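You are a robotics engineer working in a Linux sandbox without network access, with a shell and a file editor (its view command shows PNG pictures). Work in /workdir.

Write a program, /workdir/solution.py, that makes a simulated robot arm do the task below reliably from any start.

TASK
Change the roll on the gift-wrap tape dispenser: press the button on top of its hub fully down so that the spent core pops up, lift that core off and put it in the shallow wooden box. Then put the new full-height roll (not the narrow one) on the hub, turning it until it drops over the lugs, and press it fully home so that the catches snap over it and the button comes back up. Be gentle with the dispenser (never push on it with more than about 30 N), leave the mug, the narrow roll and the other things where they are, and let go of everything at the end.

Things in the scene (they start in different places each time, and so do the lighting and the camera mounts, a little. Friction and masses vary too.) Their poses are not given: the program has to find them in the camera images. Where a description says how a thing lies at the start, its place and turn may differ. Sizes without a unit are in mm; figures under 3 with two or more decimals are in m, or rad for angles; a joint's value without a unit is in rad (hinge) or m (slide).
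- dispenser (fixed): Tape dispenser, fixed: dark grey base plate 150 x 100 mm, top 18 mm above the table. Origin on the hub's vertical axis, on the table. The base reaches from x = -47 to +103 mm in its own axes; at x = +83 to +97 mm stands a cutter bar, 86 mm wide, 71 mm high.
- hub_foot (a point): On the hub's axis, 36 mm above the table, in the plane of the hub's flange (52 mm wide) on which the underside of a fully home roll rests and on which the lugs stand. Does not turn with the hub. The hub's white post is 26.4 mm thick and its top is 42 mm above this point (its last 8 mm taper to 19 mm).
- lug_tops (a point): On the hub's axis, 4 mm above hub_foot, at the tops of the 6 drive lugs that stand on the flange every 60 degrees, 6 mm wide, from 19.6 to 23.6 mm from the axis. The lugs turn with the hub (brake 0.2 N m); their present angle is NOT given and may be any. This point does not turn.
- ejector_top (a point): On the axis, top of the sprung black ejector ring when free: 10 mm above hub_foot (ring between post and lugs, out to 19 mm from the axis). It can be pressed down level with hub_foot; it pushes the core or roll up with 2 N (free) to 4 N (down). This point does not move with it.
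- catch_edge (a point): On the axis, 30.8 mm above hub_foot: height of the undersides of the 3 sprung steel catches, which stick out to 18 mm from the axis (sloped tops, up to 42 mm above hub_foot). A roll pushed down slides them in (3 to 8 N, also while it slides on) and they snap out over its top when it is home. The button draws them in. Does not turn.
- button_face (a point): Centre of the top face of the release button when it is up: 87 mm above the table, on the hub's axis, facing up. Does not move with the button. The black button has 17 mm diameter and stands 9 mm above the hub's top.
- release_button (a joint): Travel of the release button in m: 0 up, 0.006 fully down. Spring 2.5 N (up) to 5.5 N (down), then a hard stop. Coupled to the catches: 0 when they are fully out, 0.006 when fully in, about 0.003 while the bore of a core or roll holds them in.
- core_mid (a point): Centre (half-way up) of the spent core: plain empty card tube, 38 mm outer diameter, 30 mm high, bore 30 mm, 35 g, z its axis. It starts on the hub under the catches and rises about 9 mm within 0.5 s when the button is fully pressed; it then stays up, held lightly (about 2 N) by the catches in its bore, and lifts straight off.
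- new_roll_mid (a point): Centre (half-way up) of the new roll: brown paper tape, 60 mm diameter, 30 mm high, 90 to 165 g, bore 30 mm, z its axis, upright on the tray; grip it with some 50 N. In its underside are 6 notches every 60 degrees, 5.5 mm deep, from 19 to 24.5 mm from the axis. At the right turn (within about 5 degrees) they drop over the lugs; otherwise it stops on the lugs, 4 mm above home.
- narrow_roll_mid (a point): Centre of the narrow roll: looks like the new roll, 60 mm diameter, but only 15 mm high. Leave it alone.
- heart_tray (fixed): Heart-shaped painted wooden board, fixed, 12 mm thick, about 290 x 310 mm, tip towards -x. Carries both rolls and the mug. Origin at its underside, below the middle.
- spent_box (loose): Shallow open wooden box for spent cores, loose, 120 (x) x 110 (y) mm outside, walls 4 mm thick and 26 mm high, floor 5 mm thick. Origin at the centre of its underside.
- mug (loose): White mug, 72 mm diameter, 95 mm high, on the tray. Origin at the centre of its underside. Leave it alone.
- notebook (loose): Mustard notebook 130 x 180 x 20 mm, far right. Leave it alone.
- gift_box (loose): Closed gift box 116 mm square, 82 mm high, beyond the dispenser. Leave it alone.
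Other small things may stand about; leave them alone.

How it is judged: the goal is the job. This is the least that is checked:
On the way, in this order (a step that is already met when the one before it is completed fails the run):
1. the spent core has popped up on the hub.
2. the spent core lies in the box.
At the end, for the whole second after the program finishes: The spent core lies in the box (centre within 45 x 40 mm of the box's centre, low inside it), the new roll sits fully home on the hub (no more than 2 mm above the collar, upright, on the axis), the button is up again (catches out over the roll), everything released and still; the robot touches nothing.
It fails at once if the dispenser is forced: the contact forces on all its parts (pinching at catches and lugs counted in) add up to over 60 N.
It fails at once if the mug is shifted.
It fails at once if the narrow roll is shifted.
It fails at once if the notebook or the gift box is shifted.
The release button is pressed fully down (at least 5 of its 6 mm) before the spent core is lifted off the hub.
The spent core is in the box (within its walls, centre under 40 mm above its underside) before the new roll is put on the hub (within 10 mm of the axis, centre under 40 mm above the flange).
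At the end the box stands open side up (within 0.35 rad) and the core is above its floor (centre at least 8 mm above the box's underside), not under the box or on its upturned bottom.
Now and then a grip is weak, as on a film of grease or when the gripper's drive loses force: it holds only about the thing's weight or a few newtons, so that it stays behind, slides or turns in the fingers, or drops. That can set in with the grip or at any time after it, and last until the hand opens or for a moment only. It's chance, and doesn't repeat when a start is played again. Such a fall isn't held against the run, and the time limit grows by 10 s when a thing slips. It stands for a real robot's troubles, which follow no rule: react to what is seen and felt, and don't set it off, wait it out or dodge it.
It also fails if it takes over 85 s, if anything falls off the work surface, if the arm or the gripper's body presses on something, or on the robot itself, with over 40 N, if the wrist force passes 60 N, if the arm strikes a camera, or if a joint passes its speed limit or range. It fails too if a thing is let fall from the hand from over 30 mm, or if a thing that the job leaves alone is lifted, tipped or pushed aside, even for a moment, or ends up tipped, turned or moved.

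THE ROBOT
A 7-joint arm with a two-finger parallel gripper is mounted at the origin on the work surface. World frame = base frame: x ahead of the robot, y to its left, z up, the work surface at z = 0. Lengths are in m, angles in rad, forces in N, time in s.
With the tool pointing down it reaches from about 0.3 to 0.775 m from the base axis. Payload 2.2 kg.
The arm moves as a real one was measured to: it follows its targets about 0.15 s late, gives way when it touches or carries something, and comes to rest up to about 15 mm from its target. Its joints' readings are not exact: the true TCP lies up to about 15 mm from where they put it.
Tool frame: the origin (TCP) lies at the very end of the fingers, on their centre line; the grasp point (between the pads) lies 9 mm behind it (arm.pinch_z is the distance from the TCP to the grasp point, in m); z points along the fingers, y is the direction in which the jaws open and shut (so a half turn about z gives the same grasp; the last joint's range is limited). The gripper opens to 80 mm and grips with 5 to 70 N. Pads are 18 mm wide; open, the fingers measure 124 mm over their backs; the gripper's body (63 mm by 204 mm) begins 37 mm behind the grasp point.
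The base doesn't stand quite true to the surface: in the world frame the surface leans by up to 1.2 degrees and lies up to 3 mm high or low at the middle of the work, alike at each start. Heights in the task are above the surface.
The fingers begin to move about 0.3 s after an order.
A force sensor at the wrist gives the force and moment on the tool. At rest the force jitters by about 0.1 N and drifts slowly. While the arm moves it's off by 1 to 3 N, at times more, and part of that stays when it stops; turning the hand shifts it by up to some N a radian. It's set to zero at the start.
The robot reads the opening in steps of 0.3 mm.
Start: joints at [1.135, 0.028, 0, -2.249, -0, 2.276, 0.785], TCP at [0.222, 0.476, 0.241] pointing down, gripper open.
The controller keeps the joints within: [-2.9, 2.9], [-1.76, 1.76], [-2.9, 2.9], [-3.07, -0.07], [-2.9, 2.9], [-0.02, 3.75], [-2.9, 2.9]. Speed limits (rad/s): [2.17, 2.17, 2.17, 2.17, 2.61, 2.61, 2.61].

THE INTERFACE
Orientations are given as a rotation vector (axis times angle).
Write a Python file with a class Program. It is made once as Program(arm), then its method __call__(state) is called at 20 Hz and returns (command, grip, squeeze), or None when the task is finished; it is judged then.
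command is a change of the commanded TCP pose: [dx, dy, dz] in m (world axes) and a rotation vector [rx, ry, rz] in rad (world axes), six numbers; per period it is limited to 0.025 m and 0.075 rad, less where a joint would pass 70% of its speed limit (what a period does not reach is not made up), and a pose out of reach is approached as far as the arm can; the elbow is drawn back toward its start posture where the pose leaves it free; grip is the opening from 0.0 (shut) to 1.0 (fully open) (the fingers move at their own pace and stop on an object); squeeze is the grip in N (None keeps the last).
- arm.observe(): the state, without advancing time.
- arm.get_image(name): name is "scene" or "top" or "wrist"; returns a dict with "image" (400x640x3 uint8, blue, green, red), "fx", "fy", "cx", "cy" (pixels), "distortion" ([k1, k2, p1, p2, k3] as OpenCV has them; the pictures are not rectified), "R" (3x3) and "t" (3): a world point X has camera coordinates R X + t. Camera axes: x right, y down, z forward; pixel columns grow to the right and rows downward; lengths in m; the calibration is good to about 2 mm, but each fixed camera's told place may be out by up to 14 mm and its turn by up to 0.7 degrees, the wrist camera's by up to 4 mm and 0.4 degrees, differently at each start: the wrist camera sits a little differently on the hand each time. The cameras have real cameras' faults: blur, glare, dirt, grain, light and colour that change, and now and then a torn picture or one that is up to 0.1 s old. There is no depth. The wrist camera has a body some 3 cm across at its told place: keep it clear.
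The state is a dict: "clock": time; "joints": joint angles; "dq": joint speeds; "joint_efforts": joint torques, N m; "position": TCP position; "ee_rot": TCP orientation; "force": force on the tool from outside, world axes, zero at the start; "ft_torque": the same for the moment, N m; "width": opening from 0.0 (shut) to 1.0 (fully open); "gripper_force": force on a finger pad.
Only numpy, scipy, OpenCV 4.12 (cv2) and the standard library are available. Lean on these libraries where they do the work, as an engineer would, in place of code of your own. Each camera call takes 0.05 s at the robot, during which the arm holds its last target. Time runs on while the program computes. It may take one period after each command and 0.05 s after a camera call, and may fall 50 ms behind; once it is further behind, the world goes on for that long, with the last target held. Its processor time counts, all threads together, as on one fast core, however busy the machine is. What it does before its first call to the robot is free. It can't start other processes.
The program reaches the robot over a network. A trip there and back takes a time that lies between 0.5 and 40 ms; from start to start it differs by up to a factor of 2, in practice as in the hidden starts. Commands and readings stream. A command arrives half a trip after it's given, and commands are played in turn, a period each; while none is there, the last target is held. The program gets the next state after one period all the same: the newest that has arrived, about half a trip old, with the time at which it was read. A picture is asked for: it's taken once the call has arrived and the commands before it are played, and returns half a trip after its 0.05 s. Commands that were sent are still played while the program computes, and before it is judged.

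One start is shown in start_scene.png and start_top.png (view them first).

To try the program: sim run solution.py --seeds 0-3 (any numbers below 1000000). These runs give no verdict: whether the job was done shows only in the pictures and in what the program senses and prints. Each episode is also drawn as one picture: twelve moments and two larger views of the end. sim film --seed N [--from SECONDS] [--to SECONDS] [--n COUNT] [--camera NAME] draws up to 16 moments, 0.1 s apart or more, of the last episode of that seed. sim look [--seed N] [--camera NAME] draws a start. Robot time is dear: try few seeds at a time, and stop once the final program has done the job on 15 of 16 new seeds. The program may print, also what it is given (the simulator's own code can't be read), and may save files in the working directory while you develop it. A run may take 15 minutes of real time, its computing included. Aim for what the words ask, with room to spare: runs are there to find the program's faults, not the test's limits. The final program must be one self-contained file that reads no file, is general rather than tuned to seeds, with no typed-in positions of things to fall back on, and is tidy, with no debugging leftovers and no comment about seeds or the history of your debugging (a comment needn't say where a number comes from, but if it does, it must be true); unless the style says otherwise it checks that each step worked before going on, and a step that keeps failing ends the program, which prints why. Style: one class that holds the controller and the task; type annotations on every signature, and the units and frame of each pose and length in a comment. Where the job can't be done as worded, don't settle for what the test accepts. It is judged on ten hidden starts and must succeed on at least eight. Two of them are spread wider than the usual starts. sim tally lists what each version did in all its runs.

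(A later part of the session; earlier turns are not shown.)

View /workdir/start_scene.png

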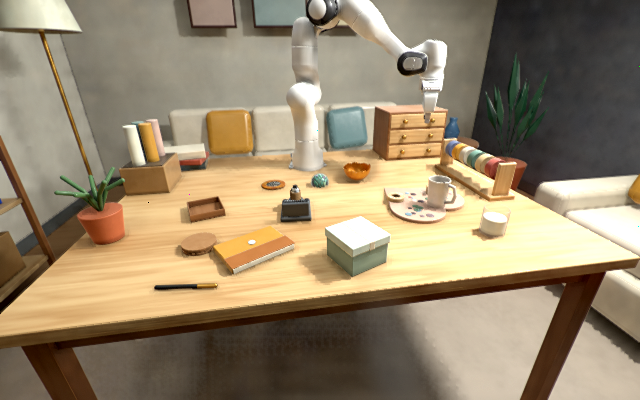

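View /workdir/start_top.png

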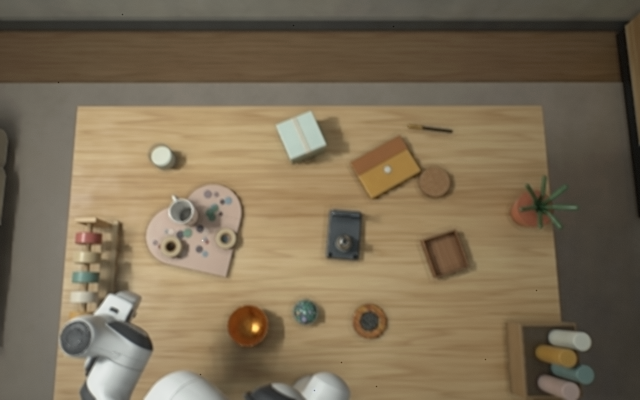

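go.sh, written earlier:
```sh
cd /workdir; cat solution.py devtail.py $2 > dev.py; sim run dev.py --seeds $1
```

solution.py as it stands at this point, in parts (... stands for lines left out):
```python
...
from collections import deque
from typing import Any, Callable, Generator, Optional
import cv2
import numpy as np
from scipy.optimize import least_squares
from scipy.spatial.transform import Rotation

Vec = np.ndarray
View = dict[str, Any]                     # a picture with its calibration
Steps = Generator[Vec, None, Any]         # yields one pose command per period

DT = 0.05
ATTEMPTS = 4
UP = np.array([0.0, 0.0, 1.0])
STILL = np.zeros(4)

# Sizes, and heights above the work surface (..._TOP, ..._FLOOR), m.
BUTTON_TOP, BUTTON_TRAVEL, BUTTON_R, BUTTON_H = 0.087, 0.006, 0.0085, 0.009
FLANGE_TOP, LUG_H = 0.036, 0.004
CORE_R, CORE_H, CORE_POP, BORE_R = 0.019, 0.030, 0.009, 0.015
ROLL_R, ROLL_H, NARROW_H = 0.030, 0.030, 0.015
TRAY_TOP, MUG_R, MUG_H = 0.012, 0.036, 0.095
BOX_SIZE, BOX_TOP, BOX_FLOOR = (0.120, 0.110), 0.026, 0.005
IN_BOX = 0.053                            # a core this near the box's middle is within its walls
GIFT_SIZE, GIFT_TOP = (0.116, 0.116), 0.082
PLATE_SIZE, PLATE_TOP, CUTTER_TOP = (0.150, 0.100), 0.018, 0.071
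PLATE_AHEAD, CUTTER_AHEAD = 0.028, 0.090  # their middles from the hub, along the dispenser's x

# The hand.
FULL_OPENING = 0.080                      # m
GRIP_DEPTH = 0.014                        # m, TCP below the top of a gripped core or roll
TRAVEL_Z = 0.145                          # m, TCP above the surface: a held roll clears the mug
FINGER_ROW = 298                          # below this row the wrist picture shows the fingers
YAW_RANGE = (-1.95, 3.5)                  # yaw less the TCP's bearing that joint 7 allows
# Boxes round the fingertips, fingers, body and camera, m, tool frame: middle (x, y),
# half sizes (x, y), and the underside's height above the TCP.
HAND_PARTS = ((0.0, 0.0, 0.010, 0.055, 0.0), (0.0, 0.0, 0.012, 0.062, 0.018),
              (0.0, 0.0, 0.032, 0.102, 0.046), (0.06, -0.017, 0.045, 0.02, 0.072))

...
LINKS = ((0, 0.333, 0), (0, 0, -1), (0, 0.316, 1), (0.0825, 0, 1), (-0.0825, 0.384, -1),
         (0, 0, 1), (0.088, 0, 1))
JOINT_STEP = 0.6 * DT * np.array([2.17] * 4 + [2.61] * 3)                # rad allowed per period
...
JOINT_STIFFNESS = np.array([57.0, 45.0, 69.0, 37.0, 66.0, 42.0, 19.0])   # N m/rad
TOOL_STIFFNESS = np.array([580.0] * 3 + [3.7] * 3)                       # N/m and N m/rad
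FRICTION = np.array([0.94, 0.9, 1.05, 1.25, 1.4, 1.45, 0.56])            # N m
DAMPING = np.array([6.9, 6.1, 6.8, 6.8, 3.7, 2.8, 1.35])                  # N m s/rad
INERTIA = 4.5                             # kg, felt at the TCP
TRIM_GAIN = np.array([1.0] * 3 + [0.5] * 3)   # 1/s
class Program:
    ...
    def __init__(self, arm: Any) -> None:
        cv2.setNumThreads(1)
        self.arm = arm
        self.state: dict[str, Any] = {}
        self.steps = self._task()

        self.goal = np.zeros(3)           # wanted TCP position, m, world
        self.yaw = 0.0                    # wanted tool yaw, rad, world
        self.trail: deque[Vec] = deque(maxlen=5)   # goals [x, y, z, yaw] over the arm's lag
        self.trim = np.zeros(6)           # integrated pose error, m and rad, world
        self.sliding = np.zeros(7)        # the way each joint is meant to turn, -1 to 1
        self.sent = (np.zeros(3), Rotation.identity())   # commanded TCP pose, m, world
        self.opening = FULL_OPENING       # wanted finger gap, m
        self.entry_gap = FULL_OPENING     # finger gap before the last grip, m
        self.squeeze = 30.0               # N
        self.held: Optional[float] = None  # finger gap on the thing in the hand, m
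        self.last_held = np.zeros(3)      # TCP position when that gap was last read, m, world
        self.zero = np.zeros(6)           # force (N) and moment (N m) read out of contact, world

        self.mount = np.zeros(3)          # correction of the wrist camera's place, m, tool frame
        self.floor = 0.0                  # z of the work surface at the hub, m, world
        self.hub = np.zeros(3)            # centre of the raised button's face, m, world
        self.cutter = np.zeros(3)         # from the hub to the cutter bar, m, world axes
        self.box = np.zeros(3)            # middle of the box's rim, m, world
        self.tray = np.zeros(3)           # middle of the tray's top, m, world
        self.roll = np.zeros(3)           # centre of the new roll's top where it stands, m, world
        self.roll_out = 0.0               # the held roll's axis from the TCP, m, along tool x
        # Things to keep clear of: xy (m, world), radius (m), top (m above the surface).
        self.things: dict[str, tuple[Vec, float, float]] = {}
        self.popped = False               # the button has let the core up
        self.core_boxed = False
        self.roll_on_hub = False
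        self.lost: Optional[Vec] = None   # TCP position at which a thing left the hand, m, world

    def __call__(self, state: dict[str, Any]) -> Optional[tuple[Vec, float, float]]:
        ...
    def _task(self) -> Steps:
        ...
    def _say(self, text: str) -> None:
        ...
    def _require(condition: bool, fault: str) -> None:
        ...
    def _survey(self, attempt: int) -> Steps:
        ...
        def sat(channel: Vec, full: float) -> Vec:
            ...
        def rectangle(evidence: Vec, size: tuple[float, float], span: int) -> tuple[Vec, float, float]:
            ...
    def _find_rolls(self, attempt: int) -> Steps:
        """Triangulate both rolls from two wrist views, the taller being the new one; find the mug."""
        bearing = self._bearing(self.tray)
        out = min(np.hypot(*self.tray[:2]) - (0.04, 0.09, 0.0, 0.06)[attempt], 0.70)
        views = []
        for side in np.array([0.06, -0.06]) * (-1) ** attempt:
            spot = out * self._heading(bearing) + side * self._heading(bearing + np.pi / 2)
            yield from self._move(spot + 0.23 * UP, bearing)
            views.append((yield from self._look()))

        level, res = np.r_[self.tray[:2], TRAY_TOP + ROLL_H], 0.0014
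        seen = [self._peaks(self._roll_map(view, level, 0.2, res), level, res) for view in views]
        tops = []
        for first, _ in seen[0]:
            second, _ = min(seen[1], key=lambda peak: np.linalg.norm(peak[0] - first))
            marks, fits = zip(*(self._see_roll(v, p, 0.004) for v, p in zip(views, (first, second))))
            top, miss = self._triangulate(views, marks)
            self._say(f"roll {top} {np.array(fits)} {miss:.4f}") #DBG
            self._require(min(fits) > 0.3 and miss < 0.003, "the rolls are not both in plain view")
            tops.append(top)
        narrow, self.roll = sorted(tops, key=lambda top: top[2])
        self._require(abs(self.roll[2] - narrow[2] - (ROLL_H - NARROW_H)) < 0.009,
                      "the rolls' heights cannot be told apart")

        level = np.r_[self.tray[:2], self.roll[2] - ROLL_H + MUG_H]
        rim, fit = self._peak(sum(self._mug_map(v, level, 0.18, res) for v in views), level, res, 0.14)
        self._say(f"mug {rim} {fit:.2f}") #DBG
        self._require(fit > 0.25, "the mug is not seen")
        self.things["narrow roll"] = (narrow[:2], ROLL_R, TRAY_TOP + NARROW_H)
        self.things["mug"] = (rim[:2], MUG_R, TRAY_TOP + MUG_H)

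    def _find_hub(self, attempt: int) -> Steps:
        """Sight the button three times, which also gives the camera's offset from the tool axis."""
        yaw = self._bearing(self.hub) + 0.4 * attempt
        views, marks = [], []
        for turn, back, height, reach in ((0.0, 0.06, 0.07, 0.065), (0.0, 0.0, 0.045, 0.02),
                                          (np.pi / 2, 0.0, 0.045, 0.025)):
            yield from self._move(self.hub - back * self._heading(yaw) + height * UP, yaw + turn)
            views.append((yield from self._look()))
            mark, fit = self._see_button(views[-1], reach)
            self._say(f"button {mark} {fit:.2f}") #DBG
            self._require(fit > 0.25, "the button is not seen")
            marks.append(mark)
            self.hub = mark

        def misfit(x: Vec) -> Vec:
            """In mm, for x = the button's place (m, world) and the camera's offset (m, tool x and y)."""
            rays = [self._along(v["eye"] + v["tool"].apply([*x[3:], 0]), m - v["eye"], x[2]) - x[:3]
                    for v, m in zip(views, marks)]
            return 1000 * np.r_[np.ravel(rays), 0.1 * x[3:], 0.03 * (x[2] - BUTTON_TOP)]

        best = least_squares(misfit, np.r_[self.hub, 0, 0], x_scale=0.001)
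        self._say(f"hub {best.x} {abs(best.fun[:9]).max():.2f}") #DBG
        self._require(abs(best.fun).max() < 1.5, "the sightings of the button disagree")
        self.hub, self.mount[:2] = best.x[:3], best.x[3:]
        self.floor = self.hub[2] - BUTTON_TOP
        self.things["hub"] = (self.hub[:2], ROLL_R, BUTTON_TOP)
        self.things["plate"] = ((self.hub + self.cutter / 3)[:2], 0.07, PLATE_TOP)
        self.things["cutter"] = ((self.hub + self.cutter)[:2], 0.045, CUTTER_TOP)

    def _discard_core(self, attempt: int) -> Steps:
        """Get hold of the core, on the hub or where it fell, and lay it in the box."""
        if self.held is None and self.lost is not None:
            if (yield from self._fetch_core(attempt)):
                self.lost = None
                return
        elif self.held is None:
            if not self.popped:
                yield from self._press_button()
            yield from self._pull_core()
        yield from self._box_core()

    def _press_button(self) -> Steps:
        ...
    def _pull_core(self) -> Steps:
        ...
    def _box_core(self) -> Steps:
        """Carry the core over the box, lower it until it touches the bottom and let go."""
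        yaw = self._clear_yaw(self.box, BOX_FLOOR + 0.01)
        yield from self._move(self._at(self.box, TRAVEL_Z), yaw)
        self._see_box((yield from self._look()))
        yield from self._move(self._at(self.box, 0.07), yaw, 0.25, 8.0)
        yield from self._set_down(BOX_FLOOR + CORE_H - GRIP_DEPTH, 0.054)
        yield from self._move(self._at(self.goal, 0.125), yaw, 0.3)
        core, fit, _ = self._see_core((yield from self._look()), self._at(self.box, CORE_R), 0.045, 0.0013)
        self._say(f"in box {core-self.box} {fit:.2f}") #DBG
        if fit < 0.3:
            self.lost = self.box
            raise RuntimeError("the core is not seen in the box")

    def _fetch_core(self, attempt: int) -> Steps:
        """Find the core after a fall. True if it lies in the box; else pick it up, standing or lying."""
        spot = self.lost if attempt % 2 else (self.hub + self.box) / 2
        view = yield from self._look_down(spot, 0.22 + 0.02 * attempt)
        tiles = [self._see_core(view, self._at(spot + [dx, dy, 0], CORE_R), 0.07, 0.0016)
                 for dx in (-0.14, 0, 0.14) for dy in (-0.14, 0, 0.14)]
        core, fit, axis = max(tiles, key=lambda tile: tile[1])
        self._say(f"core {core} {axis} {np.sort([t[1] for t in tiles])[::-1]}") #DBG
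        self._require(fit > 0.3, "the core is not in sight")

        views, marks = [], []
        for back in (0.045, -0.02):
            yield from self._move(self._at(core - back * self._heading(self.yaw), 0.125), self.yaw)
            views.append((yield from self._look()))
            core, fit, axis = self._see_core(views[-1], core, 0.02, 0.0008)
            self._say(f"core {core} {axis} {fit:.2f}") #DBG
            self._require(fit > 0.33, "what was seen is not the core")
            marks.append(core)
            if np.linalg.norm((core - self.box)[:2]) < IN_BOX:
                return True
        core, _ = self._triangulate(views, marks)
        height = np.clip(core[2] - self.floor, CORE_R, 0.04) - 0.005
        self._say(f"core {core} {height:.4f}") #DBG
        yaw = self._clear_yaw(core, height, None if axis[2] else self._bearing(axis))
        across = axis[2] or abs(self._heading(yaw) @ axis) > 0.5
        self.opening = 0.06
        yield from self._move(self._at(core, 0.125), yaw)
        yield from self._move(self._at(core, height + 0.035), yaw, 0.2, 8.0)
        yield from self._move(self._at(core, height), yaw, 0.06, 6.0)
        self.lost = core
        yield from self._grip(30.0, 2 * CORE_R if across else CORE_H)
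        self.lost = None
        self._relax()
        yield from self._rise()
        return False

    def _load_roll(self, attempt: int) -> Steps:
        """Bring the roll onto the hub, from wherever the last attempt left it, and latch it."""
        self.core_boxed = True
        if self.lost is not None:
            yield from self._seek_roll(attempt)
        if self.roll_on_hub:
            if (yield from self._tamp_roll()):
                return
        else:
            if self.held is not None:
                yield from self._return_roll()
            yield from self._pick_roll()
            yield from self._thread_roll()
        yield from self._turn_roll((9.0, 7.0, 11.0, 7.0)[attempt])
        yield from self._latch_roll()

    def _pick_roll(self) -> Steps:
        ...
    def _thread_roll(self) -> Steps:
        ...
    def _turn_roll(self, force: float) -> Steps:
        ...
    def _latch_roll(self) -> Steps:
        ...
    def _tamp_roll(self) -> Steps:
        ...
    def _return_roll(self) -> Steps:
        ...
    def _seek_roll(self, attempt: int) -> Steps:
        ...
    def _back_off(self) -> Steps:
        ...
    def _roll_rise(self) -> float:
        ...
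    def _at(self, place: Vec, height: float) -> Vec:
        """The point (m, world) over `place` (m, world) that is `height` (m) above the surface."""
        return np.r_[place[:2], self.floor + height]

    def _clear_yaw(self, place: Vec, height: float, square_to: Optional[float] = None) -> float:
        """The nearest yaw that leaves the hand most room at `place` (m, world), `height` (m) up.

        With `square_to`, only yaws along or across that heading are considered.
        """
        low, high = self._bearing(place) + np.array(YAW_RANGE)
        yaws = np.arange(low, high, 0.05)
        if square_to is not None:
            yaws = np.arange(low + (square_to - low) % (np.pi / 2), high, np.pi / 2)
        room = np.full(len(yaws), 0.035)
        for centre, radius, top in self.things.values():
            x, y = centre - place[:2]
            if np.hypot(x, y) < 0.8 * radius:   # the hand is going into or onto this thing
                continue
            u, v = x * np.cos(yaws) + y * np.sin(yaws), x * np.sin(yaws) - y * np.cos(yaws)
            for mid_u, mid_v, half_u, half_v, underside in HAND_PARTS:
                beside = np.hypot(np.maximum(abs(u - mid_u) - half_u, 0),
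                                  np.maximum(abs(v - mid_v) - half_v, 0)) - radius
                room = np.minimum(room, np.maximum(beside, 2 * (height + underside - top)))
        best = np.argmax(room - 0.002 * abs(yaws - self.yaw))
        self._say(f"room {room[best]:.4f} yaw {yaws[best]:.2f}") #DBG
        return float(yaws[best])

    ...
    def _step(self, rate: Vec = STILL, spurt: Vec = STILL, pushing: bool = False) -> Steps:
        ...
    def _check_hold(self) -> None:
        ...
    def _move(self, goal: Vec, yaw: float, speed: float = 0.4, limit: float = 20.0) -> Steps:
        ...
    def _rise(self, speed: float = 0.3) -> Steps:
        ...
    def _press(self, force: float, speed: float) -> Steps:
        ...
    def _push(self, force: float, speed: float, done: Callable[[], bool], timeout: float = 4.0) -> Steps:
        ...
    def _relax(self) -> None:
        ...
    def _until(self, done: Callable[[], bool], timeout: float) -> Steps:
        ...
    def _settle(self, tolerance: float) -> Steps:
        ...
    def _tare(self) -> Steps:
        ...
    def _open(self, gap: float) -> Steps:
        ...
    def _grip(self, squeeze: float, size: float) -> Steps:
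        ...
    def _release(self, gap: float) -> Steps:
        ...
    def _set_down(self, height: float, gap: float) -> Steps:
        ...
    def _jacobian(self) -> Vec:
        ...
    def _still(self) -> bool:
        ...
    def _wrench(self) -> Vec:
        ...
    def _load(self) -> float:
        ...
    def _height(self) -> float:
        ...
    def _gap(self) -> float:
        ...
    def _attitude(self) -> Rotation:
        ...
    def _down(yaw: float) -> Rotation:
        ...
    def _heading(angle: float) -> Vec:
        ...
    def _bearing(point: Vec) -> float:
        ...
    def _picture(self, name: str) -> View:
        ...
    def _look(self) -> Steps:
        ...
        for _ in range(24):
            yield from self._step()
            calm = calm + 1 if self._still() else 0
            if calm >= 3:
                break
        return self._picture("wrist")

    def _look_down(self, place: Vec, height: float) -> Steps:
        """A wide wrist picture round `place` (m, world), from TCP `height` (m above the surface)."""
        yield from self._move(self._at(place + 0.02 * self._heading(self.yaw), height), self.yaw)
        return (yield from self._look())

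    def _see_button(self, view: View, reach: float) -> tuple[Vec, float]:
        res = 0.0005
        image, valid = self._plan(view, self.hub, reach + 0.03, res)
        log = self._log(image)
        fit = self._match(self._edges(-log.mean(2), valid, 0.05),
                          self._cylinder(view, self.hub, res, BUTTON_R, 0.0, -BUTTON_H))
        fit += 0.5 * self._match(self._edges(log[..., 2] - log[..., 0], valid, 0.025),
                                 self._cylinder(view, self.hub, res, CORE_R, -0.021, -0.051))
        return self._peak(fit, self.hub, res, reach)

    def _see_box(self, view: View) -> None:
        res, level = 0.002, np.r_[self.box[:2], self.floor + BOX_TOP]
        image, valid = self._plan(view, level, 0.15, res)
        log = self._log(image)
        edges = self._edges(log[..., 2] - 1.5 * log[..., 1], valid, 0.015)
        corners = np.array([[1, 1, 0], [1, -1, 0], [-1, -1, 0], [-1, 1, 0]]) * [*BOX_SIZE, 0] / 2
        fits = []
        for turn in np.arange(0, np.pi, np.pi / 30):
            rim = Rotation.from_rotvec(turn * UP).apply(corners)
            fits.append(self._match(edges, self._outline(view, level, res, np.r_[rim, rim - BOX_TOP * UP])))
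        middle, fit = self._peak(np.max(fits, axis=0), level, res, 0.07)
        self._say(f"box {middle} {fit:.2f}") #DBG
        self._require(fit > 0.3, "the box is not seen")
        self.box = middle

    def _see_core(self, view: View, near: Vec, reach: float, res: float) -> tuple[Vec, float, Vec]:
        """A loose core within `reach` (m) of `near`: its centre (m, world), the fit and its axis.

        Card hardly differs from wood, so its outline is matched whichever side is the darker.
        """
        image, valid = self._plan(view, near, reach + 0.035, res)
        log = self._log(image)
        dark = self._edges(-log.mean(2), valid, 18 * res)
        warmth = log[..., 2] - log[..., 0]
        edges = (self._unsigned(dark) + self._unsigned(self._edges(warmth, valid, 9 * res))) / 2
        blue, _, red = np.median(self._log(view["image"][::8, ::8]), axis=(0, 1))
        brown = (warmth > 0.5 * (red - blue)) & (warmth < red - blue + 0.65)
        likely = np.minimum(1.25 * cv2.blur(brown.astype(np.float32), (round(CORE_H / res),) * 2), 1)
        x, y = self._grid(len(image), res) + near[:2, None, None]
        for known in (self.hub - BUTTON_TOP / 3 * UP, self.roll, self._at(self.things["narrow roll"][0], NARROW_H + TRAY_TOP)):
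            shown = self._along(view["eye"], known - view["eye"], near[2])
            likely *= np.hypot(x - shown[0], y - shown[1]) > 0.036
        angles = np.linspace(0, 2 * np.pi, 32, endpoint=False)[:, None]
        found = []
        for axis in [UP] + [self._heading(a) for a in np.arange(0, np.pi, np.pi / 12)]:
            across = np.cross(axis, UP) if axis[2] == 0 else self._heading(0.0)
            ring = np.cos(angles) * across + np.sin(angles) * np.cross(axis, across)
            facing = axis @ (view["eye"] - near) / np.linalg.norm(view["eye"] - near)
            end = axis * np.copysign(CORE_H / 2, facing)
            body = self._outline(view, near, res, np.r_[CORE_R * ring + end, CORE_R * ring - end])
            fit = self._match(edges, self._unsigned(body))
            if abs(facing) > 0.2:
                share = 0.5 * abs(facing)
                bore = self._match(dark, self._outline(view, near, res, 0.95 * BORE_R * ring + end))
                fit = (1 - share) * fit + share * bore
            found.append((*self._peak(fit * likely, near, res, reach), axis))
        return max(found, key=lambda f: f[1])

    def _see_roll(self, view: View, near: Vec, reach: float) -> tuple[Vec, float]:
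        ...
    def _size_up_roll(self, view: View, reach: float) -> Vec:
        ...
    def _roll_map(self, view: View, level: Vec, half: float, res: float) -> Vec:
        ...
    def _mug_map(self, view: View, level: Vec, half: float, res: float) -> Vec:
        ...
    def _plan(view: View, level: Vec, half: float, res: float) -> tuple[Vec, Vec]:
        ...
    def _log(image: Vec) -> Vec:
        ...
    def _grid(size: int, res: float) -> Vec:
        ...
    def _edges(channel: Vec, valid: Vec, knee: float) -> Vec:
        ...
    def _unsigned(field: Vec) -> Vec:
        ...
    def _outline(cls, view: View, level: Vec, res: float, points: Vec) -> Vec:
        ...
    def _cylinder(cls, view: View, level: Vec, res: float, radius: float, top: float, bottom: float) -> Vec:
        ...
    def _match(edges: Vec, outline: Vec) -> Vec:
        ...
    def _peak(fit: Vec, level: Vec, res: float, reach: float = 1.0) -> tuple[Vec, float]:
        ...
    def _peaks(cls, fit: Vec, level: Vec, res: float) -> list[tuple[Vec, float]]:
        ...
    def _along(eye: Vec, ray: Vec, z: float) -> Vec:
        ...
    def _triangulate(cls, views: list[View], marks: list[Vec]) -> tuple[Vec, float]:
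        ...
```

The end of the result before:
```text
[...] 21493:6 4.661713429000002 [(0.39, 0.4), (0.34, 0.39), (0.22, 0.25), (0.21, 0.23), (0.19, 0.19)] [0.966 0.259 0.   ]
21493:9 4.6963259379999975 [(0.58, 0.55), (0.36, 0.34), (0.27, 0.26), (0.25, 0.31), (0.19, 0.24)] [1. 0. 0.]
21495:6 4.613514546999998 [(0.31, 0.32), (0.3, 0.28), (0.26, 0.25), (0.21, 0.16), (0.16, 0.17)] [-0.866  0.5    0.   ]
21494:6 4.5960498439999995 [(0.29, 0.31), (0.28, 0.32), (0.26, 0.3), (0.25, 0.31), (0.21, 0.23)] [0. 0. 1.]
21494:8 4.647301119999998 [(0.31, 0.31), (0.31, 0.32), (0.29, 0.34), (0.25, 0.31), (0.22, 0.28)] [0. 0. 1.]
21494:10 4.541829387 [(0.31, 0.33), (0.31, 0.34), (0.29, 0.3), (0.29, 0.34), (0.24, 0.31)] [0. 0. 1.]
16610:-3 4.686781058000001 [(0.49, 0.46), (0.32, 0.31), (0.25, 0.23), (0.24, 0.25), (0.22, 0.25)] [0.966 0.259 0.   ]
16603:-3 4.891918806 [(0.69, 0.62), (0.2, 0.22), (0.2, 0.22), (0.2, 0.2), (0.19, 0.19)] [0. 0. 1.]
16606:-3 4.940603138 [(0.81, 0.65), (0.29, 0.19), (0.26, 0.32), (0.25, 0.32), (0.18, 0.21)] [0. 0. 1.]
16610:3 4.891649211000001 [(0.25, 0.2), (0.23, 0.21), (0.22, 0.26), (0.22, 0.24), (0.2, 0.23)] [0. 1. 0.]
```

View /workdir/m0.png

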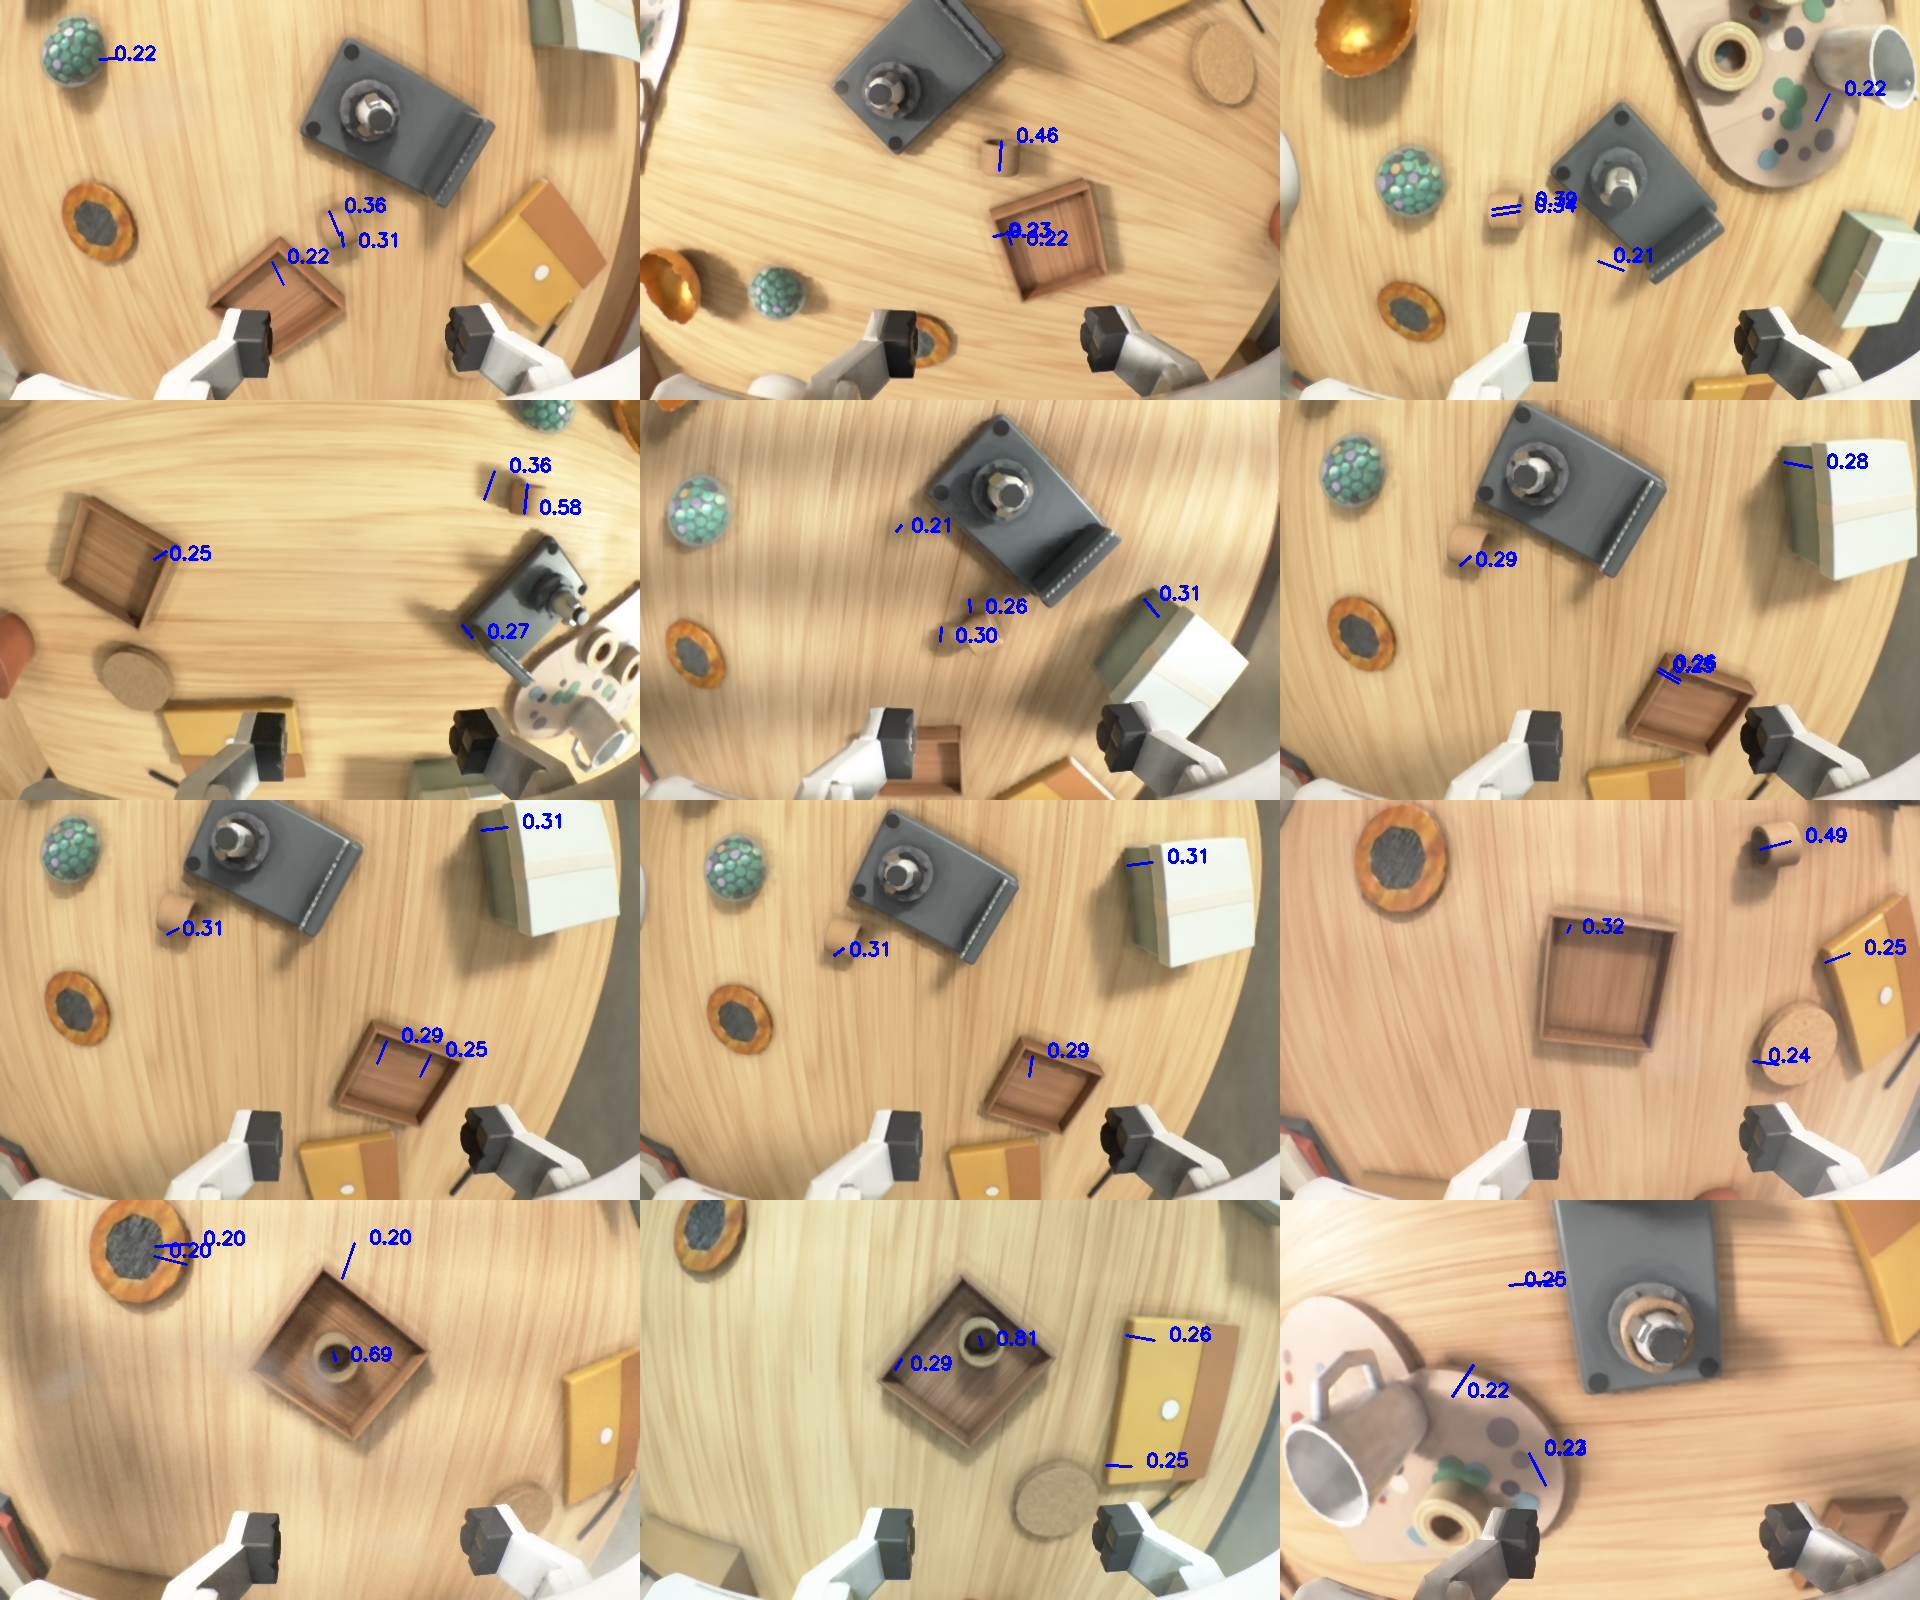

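```bash
cd /workdir; cat > ch.py <<'E'
import pickle,numpy as np,cv2,sys
o=[]
for a in sys.argv[1:]:
    pid,k=a.split(':'); v=pickle.load(open('data/r_%s.pkl'%pid,'rb'))[1][int(k)][1]; im=v['image'][:300]
    L=np.log(cv2.GaussianBlur(im,(0,0),1)+6.); L-=np.log(cv2.medianBlur(im,121)+6.); b,g,r=cv2.split(L)
    o.append(np.hstack([im]+[cv2.cvtColor(np.clip(128+x,0,255).astype(np.uint8),8) for x in ((r-g)*1200,(r+.6*b-1.6*g)*1800)]))
cv2.imwrite('m0.png',np.vstack(o))
E
python3 ch.py 21492:6 21493:6 21495:6 21494:6 16610:-3
```

View /workdir/m0.png

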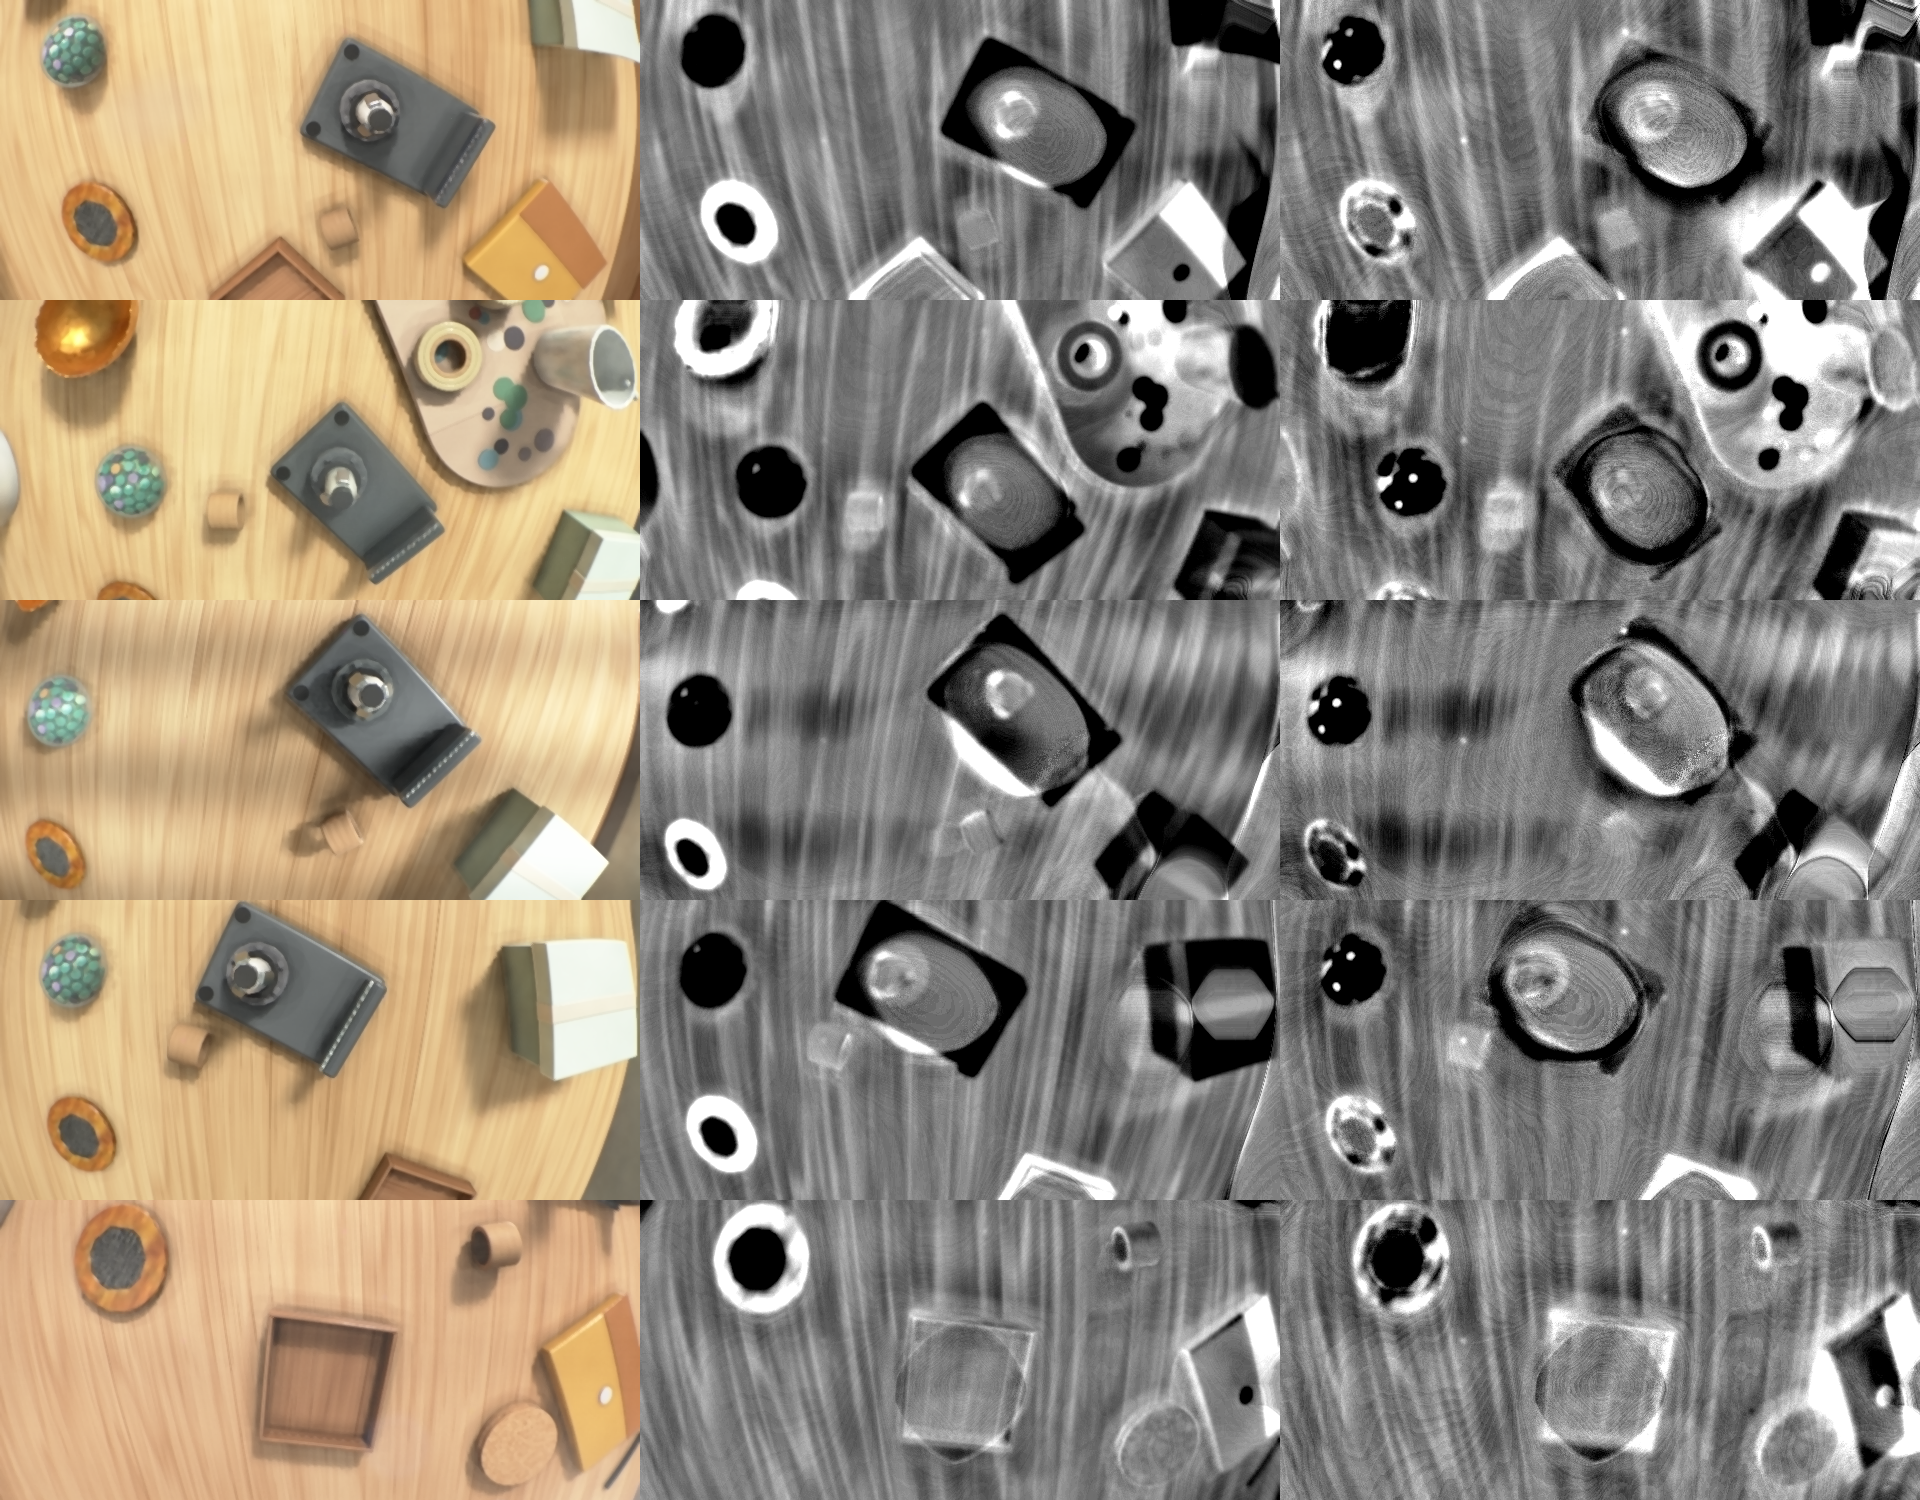

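```bash
cd /workdir; python3 - <<'E'
s=open('solution.py').read()
def rep(a,b):
    global s
    assert s.count(a)==1,(a,s.count(a)); s=s.replace(a,b)
a=s.index("    def _fetch_core"); b=s.index("    def _load_roll")
s=s[:a]+'''    def _seek_core(self, attempt: int) -> Steps:
        """Find the core after a fall, checking likely places from close by; gives its centre and axis."""
        spot = self.lost if attempt % 2 else (self.lost + self.box) / 2
        view = yield from self._look_down(spot, 0.19 + 0.02 * attempt)
        tiles = [self._see_core(view, self._at(spot + [dx, dy, 0], CORE_R), 0.065, 0.0014)
                 for dx in (-0.13, 0, 0.13) for dy in (-0.13, 0, 0.13)]
        tiles.sort(key=lambda tile: tile[1] * (np.linalg.norm((tile[0] - self.lost)[:2]) - 1.0))
        self._say(f"cores {[(t[0][:2], round(t[1],2)) for t in tiles[:4]]}") #DBG
        for place, _, _ in tiles[:3]:
            if any(np.linalg.norm(place - other) < CORE_R for other in self.not_core):
                continue
            view = yield from self._look_down(place, 0.125, 0.04)
            core, fit, axis = self._see_core(view, place, 0.035, 0.0009)
            self._say(f"core {core} {axis} {fit:.2f}") #DBG
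            if fit > 0.34:
                if np.linalg.norm((core - self.box)[:2]) < 2 * IN_BOX:
                    self._see_box(view)
                return core, axis
            self.not_core.append(place)
        raise RuntimeError("the core is not in sight")

    def _fetch_core(self, core: Vec, axis: Vec) -> Steps:
        """Pick up the core whose centre is at `core` (m, world), standing or lying along `axis`."""
        height = CORE_H - GRIP_DEPTH - 0.003
        yaw = self._clear_yaw(core, height, None if axis[2] else self._bearing(axis))
        self.opening = 0.07
        yield from self._move(self._at(core - 0.03 * self._heading(yaw), 0.115), yaw)
        core, fit, _ = self._see_core((yield from self._look()), core, 0.03, 0.0009)
        self._say(f"core {core} {fit:.2f}") #DBG
        self._require(fit > 0.3, "the core has rolled away")
        self.lost = core
        by_ends = not axis[2] and abs(self._heading(yaw) @ axis) < 0.5
        if by_ends:                       # meet the wall, for the pads fit inside the bore
            core = core + 0.012 * self._heading(yaw)
        yield from self._move(self._at(core, 0.11), yaw)
        yield from self._move(self._at(core, height + 0.03), yaw, 0.2, 8.0)
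        yield from self._tare()
        yield from self._push(10.0, 0.035, lambda: self._load() > 4.0 or self._height() < self.floor + height + 0.004)
        self._relax()
        yield from self._grip(30.0, CORE_H if by_ends else 2 * CORE_R)
        self.lost = None
        self._relax()
        yield from self._rise()

'''+s[b:]
rep('''            if (yield from self._fetch_core(attempt)):
                self.lost = None
                return
''','''            core, axis = yield from self._seek_core(attempt)
            if np.linalg.norm((core - self.box)[:2]) < IN_BOX:
                self.lost = None
                return
            yield from self._fetch_core(core, axis)
''')
rep("        self.core_boxed = False\n","        self.not_core: list[Vec] = []     # places already checked for a fallen core, m, world\n        self.core_boxed = False\n")
rep('''    def _look_down(self, place: Vec, height: float) -> Steps:
        """A wide wrist picture round `place` (m, world), from TCP `height` (m above the surface)."""
        yield from self._move(self._at(place + 0.02 * self._heading(self.yaw), height), self.yaw)
''','''    def _look_down(self, place: Vec, height: float, back: float = -0.02) -> Steps:
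        """A wrist picture of `place` (m, world), the TCP `height` (m) up and `back` (m) along tool -x."""
        yaw = self._bearing(place) + np.clip(self.yaw - self._bearing(place), *YAW_RANGE)
        spot = place - back * self._heading(yaw)
        spot *= np.clip(np.hypot(*spot[:2]), *REACH) / np.hypot(*spot[:2])
        yield from self._move(self._at(spot, height), yaw)
''')
rep("FINGER_ROW = ","REACH = (0.3, 0.74)                       # m from the base axis, for taking pictures\nFINGER_ROW = ")
rep('''    def _see_box(self, view: View) -> None:
''','''    def _see_box(self, view: View) -> bool:
        """Correct the box's place, if it shows in the picture."""
''')
rep('''        self._require(fit > 0.3, "the box is not seen")
        self.box = middle
''','''        if fit > 0.35:
            self.box = middle
            self.things["box"] = (middle[:2], 0.075, BOX_TOP)
        return fit > 0.35
''')
rep('''        self._see_box((yield from self._look()))
''','''        self._require(self._see_box((yield from self._look())), "the box is not seen")
''')
rep('''        yaw = self._clear_yaw(self.box, BOX_FLOOR + 0.01)
        yield from self._move(self._at(self.box, TRAVEL_Z), yaw)
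''','''        yaw = self._clear_yaw(self.box, BOX_FLOOR + 0.01)
        yield from self._move(self._at(self.box - 0.025 * self._heading(yaw), TRAVEL_Z), yaw)
''')
rep('''        best = np.argmax(room - 0.002 * abs(yaws - self.yaw))
''','''        if square_to is not None:
            room -= 0.008 * abs(np.sin(yaws - square_to))
        best = np.argmax(room - 0.002 * abs(yaws - self.yaw))
''')
rep("only yaws along or across that heading are considered","only yaws along or, second best, across that heading are considered")
rep('(self.hub[:2], ROLL_R, BUTTON_TOP)','(self.hub[:2], CORE_R, BUTTON_TOP)')
a=s.index("        for known in (self.hub"); b=s.index("        angles = np.linspace(0, 2 * np.pi, 32")
s=s[:a]+'''        lookalikes = [self.things[name] for name in ("hub", "narrow roll", "gift box") if name in self.things]
        for centre, radius, top in lookalikes + [(self.roll[:2], ROLL_R, TRAY_TOP + ROLL_H)]:
            shown = self._along(view["eye"], self._at(centre, 0.7 * top) - view["eye"], near[2])
            likely *= np.hypot(x - shown[0], y - shown[1]) > radius + 0.015
'''+s[b:]
rep("ATTEMPTS = 4","ATTEMPTS = 5")
rep("(0.04, 0.09, 0.0, 0.06)[attempt]","(0.04, 0.09, 0.0)[attempt % 3]"); rep("(9.0, 7.0, 11.0, 7.0)[attempt]","(9.0, 7.5)[attempt % 2]")
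open('solution.py','w').write(s)
E
cat > droproll.py <<'E'
_Q=Program
class Program(_Q):
    fired=0; n=0; mode=None
    def __call__(s,st):
        r=super().__call__(st)
        if r is None: return r
        if s.mode is None and s.core_boxed: s.mode=MODES[min(MODES,key=lambda k:abs(k[0]-s.tray[0])+abs(k[1]-s.tray[1]))]; print('MODE',s.mode)
        roll=s.held and s.held>.05; d=np.linalg.norm((st['position']-s.hub)[:2])
        if roll and s.fired==0 and {'lift':True,'carry':d<.2 and st['position'][2]>s.floor+.13,'hub':d<.004,'weak':d<.01}[s.mode]: s.fired=1; print('FORCED',st['clock'])
        if s.fired==1:
            s.n+=1
            if s.mode=='weak':
                if s.held is None: s.fired=2
                return r[0],r[1],5.
            if s.n>3: s.fired=2
            return r[0],.8,r[2]
        return r
MODES={(.614,.279):'lift',(.5615,.2377):'carry',(.642,.1615):'hub',(.514,.373):'weak'}
E
time sh go.sh 2-5 droproll.py | grep -v 'survey\|button\|mug\|hub \['
```

```text
seed 2: ran (53.91 s, 0.07 s of it while the program computed)
  peaks (forces smoothed over 0.04 s; joint_speed as a share of its limit): {'wrist_N': 18.17, 'joint_speed': 0.54}
  printed:
      4.1 s  roll [0.5431 0.2976 0.0342] [0.6742 0.6908] 0.0009
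      4.1 s  roll [0.5871 0.161  0.0525] [0.5052 0.573 ] 0.0010
     13.8 s  pressed 0.0006 0.0060 13.4
     17.2 s  grip 0.0366 30.0 [ 0.0282  0.0276 -0.3526]
     18.9 s  room 0.0350 yaw 1.38
     20.5 s  box [ 0.4413 -0.4181  0.0326] 0.73
     23.4 s  down -0.0018
     25.0 s  in box [ 0.0011  0.0012 -0.007 ] 0.58
     25.0 s  room 0.0350 yaw 3.67
    MODE lift
     29.0 s  roll [0.5901 0.1639 0.052 ] h 0.0455 0.76 0.76
     30.8 s  roll [0.5905 0.1658 0.0489] h 0.0423 0.46 0.47
     32.7 s  grip 0.0585 50.0 [-0.7858 -0.3415  1.5323]
    FORCED 32.7167
     33.5 s  load the roll: it slipped out of the fingers
     36.2 s  seek [0.5962 0.1655 0.0426] 0.72
     36.2 s  room 0.0274 yaw 3.72
     37.5 s  roll [0.5935 0.1661 0.0522] h 0.0456 0.64 0.75
     39.6 s  roll [0.5937 0.1673 0.0501] h 0.0435 0.57 0.57
     41.5 s  grip 0.0585 50.0 [ 0.0399  0.1946 -0.1519]
     48.1 s  threaded 0.0040 [ 0.0008  0.0016 -0.031 ]
     49.7 s  turned -0.64 drop 0.0029 drag 0
     50.4 s  seated -0.0001
     50.9 s  tug 0.0015 -9.8
     52.5 s  done: the core is in the box and the new roll is latched
    PID 27369
seed 3: ran (42.29 s, 0.11 s of it while the program computed)
  peaks (forces smoothed over 0.04 s; joint_speed as a share of its limit): {'wrist_N': 15.9, 'joint_speed': 0.54}
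  printed:
      4.1 s  roll [0.5655 0.3168 0.0499] [0.6596 0.674 ] 0.0004
      4.1 s  roll [0.4877 0.2019 0.0372] [0.6515 0.6517] 0.0005
     13.6 s  pressed -0.0008 0.0063 14.9
     17.0 s  grip 0.0366 30.0 [ 0.5505 -0.0584 -0.2008]
     18.7 s  room 0.0350 yaw 1.41
     20.3 s  box [ 0.5646 -0.4212  0.0326] 0.78
     23.2 s  down -0.0025
     24.9 s  in box [ 0.0008  0.0015 -0.007 ] 0.68
     24.9 s  room 0.0350 yaw 2.01
    MODE carry
     28.9 s  roll [0.5651 0.3176 0.0517] h 0.0452 0.73 0.73
     31.1 s  roll [0.5639 0.3198 0.0527] h 0.0461 0.57 0.58
     33.4 s  grip 0.0585 50.0 [ 0.0687 -0.572   2.3612]
    FORCED 35.5583
     36.3 s  load the roll: it slipped out of the fingers
     38.5 s  seek [ 0.7204 -0.0083  0.0426] 0.24
     38.5 s  seek [ 0.438  -0.0166  0.0426] 0.21
     38.5 s  load the roll: no upright roll in sight
     39.3 s  seek [ 0.719  -0.0096  0.0426] 0.23
     39.3 s  seek [ 0.7382 -0.0667  0.0426] 0.22
     39.3 s  load the roll: no upright roll in sight
     40.1 s  seek [ 0.7175 -0.0105  0.0426] 0.25
     40.1 s  seek [ 0.3634 -0.0432  0.0426] 0.22
     40.1 s  load the roll: no upright roll in sight
     40.9 s  seek [ 0.7176 -0.0117  0.0426] 0.25
     40.9 s  seek [0.6475 0.1029 0.0426] 0.20
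     40.9 s  load the roll: no upright roll in sight
     40.9 s  stopping: could not load the roll
    PID 27371
seed 4: ran (60.03 s, 0.12 s of it while the program computed)
  peaks (forces smoothed over 0.04 s; joint_speed as a share of its limit): {'wrist_N': 19.29, 'joint_speed': 0.55}
  printed:
      5.2 s  roll [0.5874 0.2018 0.0293] [0.6634 0.6703] 0.0005
      5.2 s  roll [0.6273 0.0798 0.0462] [0.6016 0.6685] 0.0006
     14.2 s  pressed 0.0048 0.0059 13.5
     17.7 s  grip 0.0366 30.0 [ 0.3154  0.0615 -0.2136]
     19.4 s  room 0.0350 yaw 1.32
     21.0 s  box [ 0.4367 -0.3563  0.0326] 0.76
     23.8 s  down -0.0022
     25.6 s  in box [-0.0001  0.0013 -0.007 ] 0.67
     25.6 s  room 0.0350 yaw 3.53
    MODE hub
     29.5 s  roll [0.627  0.0796 0.0506] h 0.0440 0.72 0.74
     32.0 s  roll [0.6269 0.0817 0.0494] h 0.0429 0.63 0.63
     34.0 s  grip 0.0585 50.0 [ 0.0969  0.0176 -0.37  ]
    FORCED 36.6
     37.4 s  load the roll: it slipped out of the fingers
     42.8 s  tamped 0.0109
     45.9 s  grip 0.0592 5.1 [0.5757 0.3289 0.283 ]
     45.9 s  load the roll: the grip is weak
     51.0 s  tamped 0.0038
     53.8 s  grip 0.0585 50.0 [-0.3252  0.7896  1.3986]
     55.8 s  turned -0.64 drop 0.0035 drag 0
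     56.5 s  seated -0.0030
     57.0 s  tug 0.0016 -9.6
     58.6 s  done: the core is in the box and the new roll is latched
    PID 27373
seed 5: ran (50.05 s, 0.12 s of it while the program computed)
  peaks (forces smoothed over 0.04 s; joint_speed as a share of its limit): {'wrist_N': 21.58, 'joint_speed': 0.56}
  printed:
      3.0 s  roll [0.5179 0.4687 0.0481] [0.6668 0.6549] 0.0006
      3.0 s  roll [0.4553 0.3277 0.0349] [0.6785 0.6864] 0.0008
     12.5 s  pressed 0.0028 0.0062 12.2
     15.9 s  grip 0.0366 30.0 [ 0.6743  0.2131 -0.0527]
     17.6 s  room 0.0350 yaw 1.70
     20.5 s  box [ 0.5032 -0.3956  0.0341] 0.76
     23.7 s  down -0.0039
     25.4 s  in box [-0.0006 -0.0004 -0.007 ] 0.68
     25.4 s  room 0.0350 yaw 1.74
    MODE weak
     29.9 s  roll [0.5136 0.4695 0.0558] h 0.0477 0.71 0.77
     32.1 s  roll [0.512  0.4708 0.0554] h 0.0473 0.63 0.64
     34.0 s  grip 0.0585 50.0 [-0.1568  0.1949  0.3251]
    FORCED 37.0833
     41.2 s  threaded 0.0039 [ 0.0011 -0.     -0.0311]
     41.8 s  turned -0.26 drop 0.0032 drag 0
     42.4 s  load the roll: the roll slid in the fingers
     47.8 s  tamped -0.0003
     48.7 s  done: the core is in the box and the new roll is latched
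    PID 27376
seed 2 drawn, picture: /workdir/pics/film_24_2.png
seed 3 drawn, picture: /workdir/pics/film_24_3.png
seed 4 drawn, picture: /workdir/pics/film_24_4.png
seed 5 drawn, picture: /workdir/pics/film_24_5.png
4 run

real	5m0.535s
user	0m0.098s
sys	0m0.031s
```

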